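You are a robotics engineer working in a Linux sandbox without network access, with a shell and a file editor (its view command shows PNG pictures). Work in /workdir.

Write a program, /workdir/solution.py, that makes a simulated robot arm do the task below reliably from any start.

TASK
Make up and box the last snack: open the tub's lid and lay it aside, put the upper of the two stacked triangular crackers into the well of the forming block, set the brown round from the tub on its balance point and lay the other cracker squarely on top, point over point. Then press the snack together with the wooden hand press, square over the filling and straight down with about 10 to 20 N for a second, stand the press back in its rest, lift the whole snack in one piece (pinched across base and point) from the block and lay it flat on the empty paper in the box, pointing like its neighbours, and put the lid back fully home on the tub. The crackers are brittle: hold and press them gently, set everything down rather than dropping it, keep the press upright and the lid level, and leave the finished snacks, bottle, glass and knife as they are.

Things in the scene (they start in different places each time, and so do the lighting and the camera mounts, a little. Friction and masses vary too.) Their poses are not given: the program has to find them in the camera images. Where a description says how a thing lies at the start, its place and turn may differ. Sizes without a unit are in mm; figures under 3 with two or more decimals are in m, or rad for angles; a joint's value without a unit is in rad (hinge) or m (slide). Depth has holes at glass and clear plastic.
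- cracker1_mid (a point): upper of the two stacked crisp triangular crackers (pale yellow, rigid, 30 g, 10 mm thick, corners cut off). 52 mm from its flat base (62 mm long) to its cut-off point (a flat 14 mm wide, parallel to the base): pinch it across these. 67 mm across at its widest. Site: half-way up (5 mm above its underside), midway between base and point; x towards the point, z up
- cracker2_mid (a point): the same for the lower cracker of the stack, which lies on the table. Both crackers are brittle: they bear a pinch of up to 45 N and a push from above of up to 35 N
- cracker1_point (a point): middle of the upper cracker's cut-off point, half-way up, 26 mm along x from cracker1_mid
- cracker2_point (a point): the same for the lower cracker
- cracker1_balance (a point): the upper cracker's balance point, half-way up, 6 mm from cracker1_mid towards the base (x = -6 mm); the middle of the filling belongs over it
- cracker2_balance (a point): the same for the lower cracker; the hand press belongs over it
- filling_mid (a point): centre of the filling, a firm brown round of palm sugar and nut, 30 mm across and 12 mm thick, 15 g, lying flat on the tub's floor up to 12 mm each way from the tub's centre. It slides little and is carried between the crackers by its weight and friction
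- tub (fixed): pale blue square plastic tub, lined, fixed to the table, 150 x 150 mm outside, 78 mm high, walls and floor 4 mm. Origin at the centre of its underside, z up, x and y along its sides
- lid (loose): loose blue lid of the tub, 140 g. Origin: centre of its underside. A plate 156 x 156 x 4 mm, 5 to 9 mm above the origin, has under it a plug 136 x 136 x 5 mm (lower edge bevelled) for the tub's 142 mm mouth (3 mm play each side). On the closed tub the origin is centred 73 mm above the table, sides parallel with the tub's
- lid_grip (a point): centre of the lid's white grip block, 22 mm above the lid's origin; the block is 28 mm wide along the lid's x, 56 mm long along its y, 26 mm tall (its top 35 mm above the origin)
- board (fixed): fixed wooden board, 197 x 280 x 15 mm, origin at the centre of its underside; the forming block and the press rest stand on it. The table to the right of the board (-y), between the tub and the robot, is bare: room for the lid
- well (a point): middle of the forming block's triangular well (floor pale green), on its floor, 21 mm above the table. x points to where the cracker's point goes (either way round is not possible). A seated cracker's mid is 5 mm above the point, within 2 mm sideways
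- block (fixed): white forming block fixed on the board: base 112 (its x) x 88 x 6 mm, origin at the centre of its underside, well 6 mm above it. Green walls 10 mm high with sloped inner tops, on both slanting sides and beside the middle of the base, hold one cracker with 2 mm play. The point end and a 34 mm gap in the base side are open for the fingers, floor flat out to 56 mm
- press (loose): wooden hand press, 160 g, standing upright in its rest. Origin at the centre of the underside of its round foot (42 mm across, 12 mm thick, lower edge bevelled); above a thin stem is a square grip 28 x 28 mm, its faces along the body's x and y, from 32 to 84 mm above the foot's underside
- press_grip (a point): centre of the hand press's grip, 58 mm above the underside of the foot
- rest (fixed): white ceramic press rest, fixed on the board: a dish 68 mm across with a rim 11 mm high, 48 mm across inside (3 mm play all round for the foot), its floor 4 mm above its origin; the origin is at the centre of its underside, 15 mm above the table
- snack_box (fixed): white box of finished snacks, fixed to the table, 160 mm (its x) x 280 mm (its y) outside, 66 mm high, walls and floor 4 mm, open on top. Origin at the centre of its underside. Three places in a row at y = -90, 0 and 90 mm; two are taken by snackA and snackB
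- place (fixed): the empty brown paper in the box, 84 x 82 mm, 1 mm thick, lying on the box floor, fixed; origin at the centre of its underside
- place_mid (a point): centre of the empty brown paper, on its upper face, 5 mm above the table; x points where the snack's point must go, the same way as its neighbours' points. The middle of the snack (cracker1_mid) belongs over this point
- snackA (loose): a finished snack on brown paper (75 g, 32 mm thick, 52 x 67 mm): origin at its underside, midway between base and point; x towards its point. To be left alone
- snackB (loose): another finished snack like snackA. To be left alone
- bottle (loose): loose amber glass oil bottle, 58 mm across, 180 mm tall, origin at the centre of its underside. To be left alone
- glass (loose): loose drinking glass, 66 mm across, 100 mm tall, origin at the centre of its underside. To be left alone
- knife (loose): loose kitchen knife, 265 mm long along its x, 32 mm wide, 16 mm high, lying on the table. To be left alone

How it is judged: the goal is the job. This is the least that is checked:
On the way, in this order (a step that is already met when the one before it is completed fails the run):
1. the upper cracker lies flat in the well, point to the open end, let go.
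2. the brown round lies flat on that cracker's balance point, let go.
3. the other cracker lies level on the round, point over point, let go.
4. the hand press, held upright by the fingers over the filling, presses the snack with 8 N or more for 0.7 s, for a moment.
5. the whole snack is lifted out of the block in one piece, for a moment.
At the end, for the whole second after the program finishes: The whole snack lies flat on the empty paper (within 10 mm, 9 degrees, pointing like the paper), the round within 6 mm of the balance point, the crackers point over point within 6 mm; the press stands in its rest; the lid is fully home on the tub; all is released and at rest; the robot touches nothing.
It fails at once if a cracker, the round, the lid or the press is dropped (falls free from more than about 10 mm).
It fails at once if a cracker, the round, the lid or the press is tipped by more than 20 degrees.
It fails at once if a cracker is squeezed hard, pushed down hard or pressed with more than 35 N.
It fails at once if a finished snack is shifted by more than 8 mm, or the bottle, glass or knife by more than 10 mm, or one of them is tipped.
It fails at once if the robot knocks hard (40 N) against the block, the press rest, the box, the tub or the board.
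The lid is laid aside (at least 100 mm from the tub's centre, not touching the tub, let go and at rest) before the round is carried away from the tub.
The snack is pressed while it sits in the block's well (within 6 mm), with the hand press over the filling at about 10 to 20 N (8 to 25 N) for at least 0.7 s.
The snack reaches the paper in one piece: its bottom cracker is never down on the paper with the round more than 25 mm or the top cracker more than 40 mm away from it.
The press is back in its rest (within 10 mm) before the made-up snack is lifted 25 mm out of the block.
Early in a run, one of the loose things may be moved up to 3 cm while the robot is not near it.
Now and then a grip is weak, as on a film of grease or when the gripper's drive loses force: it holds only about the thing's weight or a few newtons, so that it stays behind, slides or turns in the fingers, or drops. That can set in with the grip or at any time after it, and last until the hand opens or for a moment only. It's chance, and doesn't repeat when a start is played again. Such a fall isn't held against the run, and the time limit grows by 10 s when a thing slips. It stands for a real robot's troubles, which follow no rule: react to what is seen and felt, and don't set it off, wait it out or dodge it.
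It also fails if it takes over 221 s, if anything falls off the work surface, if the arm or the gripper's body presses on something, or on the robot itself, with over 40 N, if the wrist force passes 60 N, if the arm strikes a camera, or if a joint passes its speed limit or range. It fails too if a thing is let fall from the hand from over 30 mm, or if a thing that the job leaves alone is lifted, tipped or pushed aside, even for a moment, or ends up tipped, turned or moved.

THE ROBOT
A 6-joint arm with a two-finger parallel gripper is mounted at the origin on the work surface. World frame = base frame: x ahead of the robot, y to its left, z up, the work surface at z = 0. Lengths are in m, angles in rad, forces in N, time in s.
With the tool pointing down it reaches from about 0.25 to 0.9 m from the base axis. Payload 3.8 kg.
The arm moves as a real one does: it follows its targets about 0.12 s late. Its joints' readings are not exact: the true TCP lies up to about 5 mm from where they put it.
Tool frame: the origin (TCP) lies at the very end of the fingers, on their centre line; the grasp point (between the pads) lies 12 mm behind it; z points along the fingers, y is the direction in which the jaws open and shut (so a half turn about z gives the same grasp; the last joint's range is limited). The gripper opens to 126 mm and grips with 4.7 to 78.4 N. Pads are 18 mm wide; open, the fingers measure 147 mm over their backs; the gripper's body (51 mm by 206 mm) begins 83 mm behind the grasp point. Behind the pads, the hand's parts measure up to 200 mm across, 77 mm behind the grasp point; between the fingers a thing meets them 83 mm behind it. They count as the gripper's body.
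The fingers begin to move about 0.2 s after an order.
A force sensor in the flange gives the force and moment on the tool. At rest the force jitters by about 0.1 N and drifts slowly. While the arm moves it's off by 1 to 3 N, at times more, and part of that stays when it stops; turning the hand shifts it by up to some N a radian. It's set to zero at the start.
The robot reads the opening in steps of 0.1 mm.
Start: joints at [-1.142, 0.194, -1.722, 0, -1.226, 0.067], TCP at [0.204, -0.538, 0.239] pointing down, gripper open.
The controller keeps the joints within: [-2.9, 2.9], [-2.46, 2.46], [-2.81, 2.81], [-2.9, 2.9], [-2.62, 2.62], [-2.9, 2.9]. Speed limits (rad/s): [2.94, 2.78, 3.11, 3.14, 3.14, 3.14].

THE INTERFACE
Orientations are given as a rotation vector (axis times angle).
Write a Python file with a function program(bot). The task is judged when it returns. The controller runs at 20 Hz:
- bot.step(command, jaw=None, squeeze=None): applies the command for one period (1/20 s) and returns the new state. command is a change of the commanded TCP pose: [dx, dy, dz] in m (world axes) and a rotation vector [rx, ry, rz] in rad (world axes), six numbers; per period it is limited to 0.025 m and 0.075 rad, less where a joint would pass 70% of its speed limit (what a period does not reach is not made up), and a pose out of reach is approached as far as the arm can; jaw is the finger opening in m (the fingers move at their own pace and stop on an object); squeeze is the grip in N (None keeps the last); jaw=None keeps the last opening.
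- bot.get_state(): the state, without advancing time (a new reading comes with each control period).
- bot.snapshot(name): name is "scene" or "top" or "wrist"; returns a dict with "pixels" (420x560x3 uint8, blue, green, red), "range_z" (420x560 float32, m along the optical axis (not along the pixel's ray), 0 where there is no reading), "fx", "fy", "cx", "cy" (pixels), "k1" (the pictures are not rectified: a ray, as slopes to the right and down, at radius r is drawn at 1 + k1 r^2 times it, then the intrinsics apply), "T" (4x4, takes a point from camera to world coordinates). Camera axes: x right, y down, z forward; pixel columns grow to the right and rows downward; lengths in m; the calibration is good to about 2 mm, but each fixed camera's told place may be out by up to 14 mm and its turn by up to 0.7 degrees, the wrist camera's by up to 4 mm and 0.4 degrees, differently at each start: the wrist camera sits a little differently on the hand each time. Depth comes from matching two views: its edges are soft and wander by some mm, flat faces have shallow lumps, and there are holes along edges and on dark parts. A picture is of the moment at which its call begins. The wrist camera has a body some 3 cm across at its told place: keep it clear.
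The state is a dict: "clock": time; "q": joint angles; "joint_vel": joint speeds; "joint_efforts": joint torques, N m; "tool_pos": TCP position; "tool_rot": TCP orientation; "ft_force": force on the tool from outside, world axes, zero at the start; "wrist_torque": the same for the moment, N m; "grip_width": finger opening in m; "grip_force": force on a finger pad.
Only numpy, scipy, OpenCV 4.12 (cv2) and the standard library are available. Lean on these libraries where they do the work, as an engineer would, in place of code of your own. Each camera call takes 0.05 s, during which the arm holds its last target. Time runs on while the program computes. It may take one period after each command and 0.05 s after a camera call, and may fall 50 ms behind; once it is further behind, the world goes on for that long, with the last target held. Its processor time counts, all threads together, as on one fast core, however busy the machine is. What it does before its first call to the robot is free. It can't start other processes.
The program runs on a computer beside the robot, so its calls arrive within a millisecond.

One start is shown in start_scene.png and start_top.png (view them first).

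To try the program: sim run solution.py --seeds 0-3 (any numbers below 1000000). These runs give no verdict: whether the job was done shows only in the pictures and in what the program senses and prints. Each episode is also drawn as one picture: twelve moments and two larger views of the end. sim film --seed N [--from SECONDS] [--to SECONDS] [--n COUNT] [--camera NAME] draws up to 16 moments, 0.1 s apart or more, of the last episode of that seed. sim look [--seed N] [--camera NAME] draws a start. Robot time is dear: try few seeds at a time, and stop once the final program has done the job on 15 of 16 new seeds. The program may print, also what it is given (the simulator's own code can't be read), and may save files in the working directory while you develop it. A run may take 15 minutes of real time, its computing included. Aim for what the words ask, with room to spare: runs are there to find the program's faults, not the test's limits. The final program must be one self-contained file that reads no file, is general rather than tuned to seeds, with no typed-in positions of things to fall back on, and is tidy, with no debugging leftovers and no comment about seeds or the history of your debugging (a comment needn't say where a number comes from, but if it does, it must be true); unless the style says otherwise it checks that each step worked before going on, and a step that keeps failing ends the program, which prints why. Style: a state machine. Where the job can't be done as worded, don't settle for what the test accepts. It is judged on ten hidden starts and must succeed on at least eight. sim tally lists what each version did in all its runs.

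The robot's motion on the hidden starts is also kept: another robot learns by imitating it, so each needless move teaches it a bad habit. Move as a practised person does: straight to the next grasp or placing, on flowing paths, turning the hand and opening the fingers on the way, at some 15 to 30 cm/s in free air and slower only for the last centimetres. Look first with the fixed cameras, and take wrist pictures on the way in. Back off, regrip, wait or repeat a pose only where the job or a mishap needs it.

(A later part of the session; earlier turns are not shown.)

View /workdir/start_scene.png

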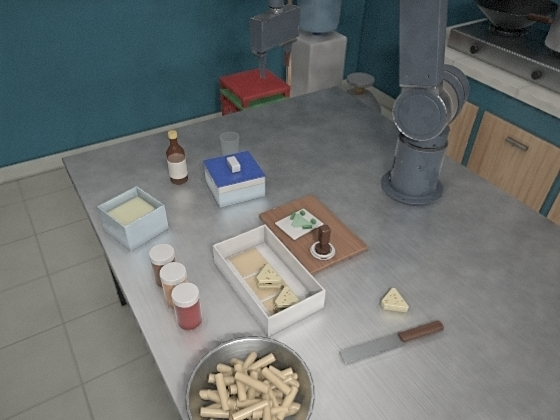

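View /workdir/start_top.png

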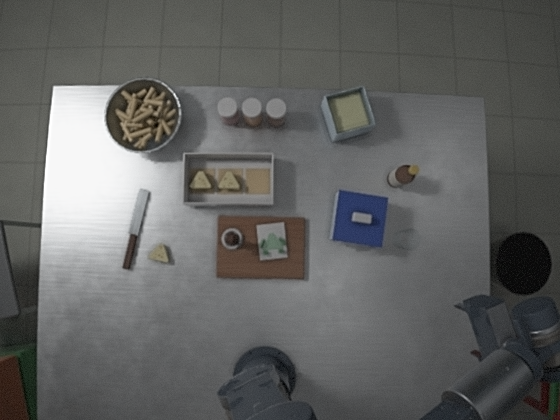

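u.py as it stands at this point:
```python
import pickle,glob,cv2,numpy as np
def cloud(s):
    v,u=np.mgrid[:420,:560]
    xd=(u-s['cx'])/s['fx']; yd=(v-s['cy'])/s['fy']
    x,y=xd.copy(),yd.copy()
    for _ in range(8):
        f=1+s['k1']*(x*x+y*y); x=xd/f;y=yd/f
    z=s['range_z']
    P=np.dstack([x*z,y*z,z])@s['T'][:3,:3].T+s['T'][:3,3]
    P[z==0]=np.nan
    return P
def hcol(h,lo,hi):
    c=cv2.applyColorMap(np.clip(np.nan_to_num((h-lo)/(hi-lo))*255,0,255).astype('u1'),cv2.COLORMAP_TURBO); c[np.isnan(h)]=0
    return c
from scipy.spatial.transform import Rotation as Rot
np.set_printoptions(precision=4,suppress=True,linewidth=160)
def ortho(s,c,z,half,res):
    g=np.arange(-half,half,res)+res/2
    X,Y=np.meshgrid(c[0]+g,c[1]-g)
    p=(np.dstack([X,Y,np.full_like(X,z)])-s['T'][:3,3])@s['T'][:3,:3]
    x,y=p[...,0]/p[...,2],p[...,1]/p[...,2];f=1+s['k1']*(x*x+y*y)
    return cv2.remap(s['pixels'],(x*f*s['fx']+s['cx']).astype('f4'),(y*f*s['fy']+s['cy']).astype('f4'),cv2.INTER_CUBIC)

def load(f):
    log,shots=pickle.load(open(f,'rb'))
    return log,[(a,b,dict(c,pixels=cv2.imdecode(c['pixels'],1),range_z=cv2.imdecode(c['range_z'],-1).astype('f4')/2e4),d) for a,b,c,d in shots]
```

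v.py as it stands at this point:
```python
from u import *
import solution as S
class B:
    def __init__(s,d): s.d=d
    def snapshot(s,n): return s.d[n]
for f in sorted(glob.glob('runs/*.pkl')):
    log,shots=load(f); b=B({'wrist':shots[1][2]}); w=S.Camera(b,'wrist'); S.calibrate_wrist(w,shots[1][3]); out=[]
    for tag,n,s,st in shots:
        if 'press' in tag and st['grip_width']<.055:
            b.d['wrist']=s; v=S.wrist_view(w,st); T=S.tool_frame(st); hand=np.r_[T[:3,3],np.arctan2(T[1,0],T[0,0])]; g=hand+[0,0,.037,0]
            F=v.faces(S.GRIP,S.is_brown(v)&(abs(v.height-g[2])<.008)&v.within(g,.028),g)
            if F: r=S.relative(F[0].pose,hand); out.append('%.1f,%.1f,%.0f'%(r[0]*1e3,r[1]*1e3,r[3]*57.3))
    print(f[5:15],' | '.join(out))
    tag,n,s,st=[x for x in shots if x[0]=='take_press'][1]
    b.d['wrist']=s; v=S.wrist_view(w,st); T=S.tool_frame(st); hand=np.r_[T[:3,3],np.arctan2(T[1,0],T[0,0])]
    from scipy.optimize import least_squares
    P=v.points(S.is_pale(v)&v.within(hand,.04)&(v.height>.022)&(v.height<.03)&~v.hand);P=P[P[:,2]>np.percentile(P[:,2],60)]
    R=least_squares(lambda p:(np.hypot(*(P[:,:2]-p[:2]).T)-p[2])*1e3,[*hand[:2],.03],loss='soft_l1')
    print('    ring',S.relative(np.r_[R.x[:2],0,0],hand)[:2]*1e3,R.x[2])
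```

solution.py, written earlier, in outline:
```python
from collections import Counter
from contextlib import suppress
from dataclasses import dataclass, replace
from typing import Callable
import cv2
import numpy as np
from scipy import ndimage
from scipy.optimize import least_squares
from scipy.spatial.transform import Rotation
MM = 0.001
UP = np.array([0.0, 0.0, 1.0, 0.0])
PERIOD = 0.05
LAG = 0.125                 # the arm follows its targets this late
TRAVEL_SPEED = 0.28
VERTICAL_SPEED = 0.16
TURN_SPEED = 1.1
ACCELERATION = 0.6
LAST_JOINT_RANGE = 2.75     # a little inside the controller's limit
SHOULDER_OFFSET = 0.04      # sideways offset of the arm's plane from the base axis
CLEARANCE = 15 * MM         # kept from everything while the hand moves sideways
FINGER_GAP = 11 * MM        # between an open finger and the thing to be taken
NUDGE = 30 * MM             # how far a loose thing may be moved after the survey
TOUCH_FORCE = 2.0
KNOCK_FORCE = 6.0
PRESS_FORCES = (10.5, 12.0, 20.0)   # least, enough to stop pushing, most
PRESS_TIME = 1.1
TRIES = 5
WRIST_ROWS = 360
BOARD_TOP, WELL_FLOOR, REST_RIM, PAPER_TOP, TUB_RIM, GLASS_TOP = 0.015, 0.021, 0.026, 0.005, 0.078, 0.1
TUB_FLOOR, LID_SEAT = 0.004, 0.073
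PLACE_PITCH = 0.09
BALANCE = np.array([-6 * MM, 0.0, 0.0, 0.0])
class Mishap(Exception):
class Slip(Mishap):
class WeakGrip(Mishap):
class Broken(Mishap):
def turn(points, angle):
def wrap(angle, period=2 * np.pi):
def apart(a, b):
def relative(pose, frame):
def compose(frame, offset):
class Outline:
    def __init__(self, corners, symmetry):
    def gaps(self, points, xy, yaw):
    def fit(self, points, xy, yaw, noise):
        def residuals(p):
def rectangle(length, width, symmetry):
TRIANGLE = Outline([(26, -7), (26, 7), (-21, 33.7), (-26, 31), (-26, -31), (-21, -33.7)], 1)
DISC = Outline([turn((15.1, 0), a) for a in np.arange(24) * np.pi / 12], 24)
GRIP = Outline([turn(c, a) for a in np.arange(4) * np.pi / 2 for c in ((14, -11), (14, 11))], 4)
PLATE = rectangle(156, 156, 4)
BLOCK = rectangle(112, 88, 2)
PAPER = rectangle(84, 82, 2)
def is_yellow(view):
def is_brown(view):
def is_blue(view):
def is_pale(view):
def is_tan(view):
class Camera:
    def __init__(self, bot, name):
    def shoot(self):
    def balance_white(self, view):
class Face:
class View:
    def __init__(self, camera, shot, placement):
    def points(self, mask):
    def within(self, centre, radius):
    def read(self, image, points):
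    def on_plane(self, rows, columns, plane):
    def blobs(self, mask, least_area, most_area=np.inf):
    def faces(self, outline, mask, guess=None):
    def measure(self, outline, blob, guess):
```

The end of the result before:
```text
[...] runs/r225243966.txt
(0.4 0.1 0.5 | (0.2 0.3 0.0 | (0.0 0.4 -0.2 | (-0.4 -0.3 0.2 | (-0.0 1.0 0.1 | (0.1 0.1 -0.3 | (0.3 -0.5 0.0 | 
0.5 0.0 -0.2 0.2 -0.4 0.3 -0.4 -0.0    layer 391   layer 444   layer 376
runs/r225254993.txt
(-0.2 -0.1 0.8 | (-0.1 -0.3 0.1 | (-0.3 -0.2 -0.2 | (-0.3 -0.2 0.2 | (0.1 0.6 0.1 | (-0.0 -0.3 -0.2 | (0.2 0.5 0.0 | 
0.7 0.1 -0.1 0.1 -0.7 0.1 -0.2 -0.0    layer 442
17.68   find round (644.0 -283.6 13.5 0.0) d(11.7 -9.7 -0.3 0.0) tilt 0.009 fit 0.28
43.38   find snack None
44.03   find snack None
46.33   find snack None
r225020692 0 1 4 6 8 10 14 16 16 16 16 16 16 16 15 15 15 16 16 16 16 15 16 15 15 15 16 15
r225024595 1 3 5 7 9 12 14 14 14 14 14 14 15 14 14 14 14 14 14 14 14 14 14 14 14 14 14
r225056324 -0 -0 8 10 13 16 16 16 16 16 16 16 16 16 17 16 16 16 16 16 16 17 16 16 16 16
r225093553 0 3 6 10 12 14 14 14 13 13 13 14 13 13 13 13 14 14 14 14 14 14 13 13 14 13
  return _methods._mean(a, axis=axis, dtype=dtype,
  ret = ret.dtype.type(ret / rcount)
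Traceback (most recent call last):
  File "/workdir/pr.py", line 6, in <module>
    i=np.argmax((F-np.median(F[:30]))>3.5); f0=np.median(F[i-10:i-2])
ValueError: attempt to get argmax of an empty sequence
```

```bash
cd /workdir; grep -B2 "paper None" runs/*.txt; cat > v.py <<'E'
from u import *
import solution as S
class B:
    def __init__(s,d): s.d=d
    def snapshot(s,n): return s.d[n]
def view(f,t):
    log,shots=load(f); b=B({'wrist':shots[1][2]}); w=S.Camera(b,'wrist'); S.calibrate_wrist(w,shots[1][3])
    tag,n,s,st=min(shots,key=lambda x:abs(x[3]['clock']+.05-t)); b.d['wrist']=s; print(tag,w.gains)
    return S.wrist_view(w,st),st
if __name__=='__main__':
  import sys
  rows=[]
  for a in sys.argv[1:]:
    f,t=a.split(':'); v,st=view('runs/'+f+'.pkl',float(t)); sl=np.s_[120:350,180:460]
    h=v.pixels.copy();h[v.hand]=(255,0,255)
    rows.append(cv2.resize(np.hstack([v.pixels[sl],hcol(v.redness,-.05,.2)[sl],hcol(v.warmth,-.05,.3)[sl],hcol(v.height-st['tool_pos'][2],-.04,.04)[sl],h[sl]]),None,fx=1.35,fy=1.35))
  cv2.imwrite('o.png',np.vstack(rows))
E
python3 v.py r225206189:25.06 r225206189:26.41 r225254993:43.38 r225254993:46.33 r225020692:$(grep -B1 "paper None" runs/r225020692.txt | head -0; grep -B2 "paper None" runs/r225020692.txt | grep -o "^[0-9.]* *find" | tail -1 | cut -d' ' -f1); sed -n '/take_snack/,$p' runs/r225254993.txt
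```

View /workdir/o.png

```text
runs/r225020692.txt-47.96   find snack (626.1 234.4 46.1 361.8) d(0.2 0.1 0.0 0.3) tilt 0.007 fit 0.19
runs/r225020692.txt-   layer 313
runs/r225020692.txt:        sight empty paper None
--
runs/r225206851.txt-46.27   find snack (644.0 55.2 46.7 1.0) d(0.6 0.5 -0.0 -0.5) tilt 0.006 fit 0.23
runs/r225206851.txt-   layer 396
runs/r225206851.txt:        sight empty paper None
set_round [1.0298 1.0029 0.9692]
set_round [1.0298 1.0029 0.9692]
take_snack [1. 1. 1.]
box_snack [1. 1. 1.]
box_snack [0.9829 0.9914 1.0268]
40.9 == take_snack
42.08   find snack (436.0 -9.7 51.3 351.1) d(0.1 0.1 -0.2 -0.5) tilt 0.004 fit 0.37
43.38   find snack None
43.68   await_grip w 51.7 F 16.0 hold(-0.1 0.0 29.5 450.1) err (-0.2 -0.1 -0.0 -0.0)
44.03   find snack None
44.0 == box_snack
45.53   find snack (700.6 104.0 117.2 360.2) d(0.3 -0.2 0.1 -0.1) tilt 0.010 fit 0.35
   layer 442
        sight empty paper(699.3 113.9 2.8 360.3) d(-1.7 5.4 -2.2 -0.4)
46.33   find snack None
        sight empty paper(699.3 111.9 3.1 359.8) d(0.0 -2.0 0.2 -0.5)
47.28   touch_down dz -0.2 push 4.6 err (-0.4 -0.5 0.5 -0.0)
47.58   find snack (699.3 111.6 34.9 360.2) d(0.4 0.3 0.0 0.4) tilt 0.004 fit 0.36
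47.58   check_placed (-0.0 -0.3 -0.2 0.4)
47.6 == fetch_lid
50.13   find lid (317.0 -235.2 7.5 7.3) d(-0.1 -0.6 -0.2 -0.1) tilt 0.006 fit 0.50
51.33   find lid (317.1 -234.6 7.6 7.4) d(0.1 0.6 0.2 0.1) tilt 0.006 fit 0.29
51.63   await_grip w 27.8 F 30.0 hold(-0.3 0.0 -3.4 90.1) err (-1.1 0.1 -0.4 0.0)
51.98   find lid (315.5 -234.4 18.6 7.3) d(0.6 -0.2 -0.0 -0.0) tilt 0.009 fit 0.22
52.0 == close_tub
53.78   find lid (615.8 -275.4 151.0 8.6) d(-0.1 -0.6 -0.1 0.4) tilt 0.008 fit 0.36
54.48   find lid (633.1 -273.9 95.9 8.2) d(0.0 0.3 -0.0 -0.2) tilt 0.003 fit 0.32
55.78   touch_down dz -0.0 push 3.0 err (0.1 0.3 0.9 0.1)
56.08   find lid (632.5 -273.4 79.8 8.4) d(0.0 0.2 0.1 -0.0) tilt 0.005 fit 0.31
56.08   check_placed (0.2 0.5 0.0 0.1)
56.1 == withdraw
!!! Done after 57.0 s.
```

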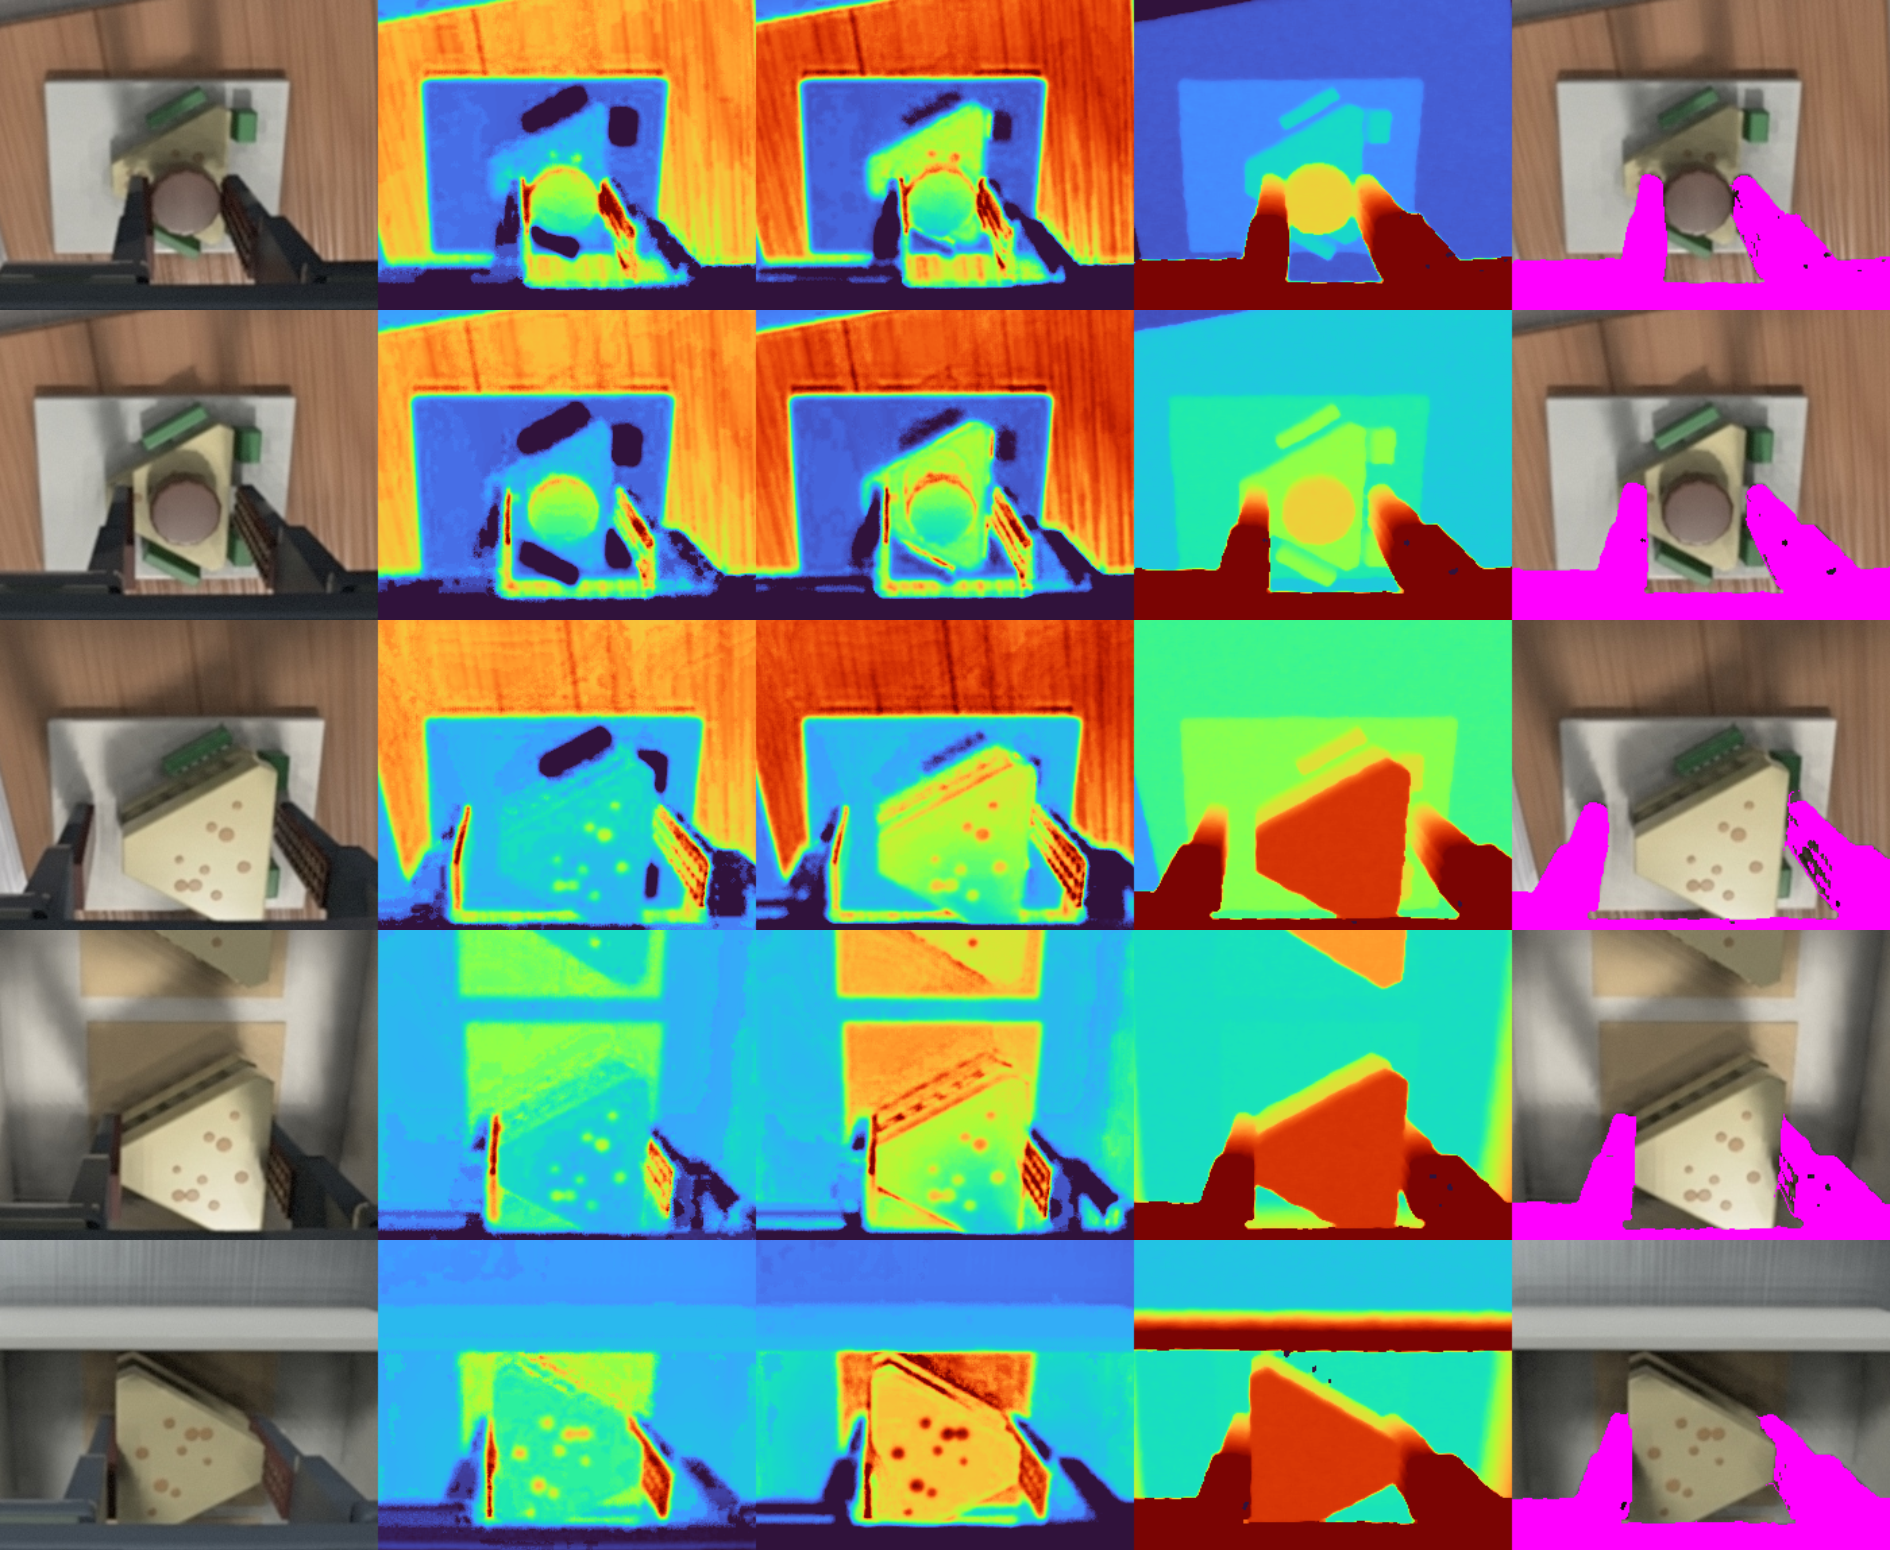

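```bash
cd /workdir; grep -h -B2 "sight empty" runs/r225020692.txt runs/r225206851.txt runs/r225024595.txt| grep -v layer; cat > v2.py <<'E'
from v import *
ims=[]
for f in sorted(glob.glob('runs/*.pkl')):
    log,shots=load(f); b=[x for x in shots if x[0]=='box_snack']
    if b: ims.append(b[0][2]['pixels'][:345])
    w=[x for x in shots if x[0]=='seat_bottom'][-1][2]['pixels']
while len(ims)%3: ims.append(ims[0]*0)
cv2.imwrite('o.png',np.vstack([np.hstack(ims[i:i+3]) for i in range(0,len(ims),3)]))
E
python3 v2.py
```

View /workdir/o.png

```text
46.91   find snack (620.0 227.7 156.9 359.1) d(-1.8 -0.9 -0.1 -2.8) tilt 0.006 fit 0.24
        sight empty paper(626.7 234.4 3.6 361.4) d(3.7 0.1 -1.4 -0.6)
47.96   find snack (626.1 234.4 46.1 361.8) d(0.2 0.1 0.0 0.3) tilt 0.007 fit 0.19
        sight empty paper None
--
45.27   find snack (627.9 42.8 137.5 4.2) d(-0.5 -0.6 -0.0 0.7) tilt 0.013 fit 0.32
        sight empty paper(641.9 54.2 3.4 361.6) d(0.6 0.0 -1.6 -2.4)
46.27   find snack (644.0 55.2 46.7 1.0) d(0.6 0.5 -0.0 -0.5) tilt 0.006 fit 0.23
        sight empty paper None
--
45.85   find snack (639.5 181.9 147.5 -1.6) d(0.2 -0.7 -0.0 0.3) tilt 0.012 fit 0.25
        sight empty paper(654.2 190.9 3.8 358.4) d(2.6 -0.1 -1.2 0.3)
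46.85   find snack (654.3 191.5 48.2 -2.7) d(-0.7 0.2 -0.0 -1.1) tilt 0.005 fit 0.25
        sight empty paper(653.9 180.6 3.7 359.7) d(-0.3 -10.2 -0.1 1.3)
```

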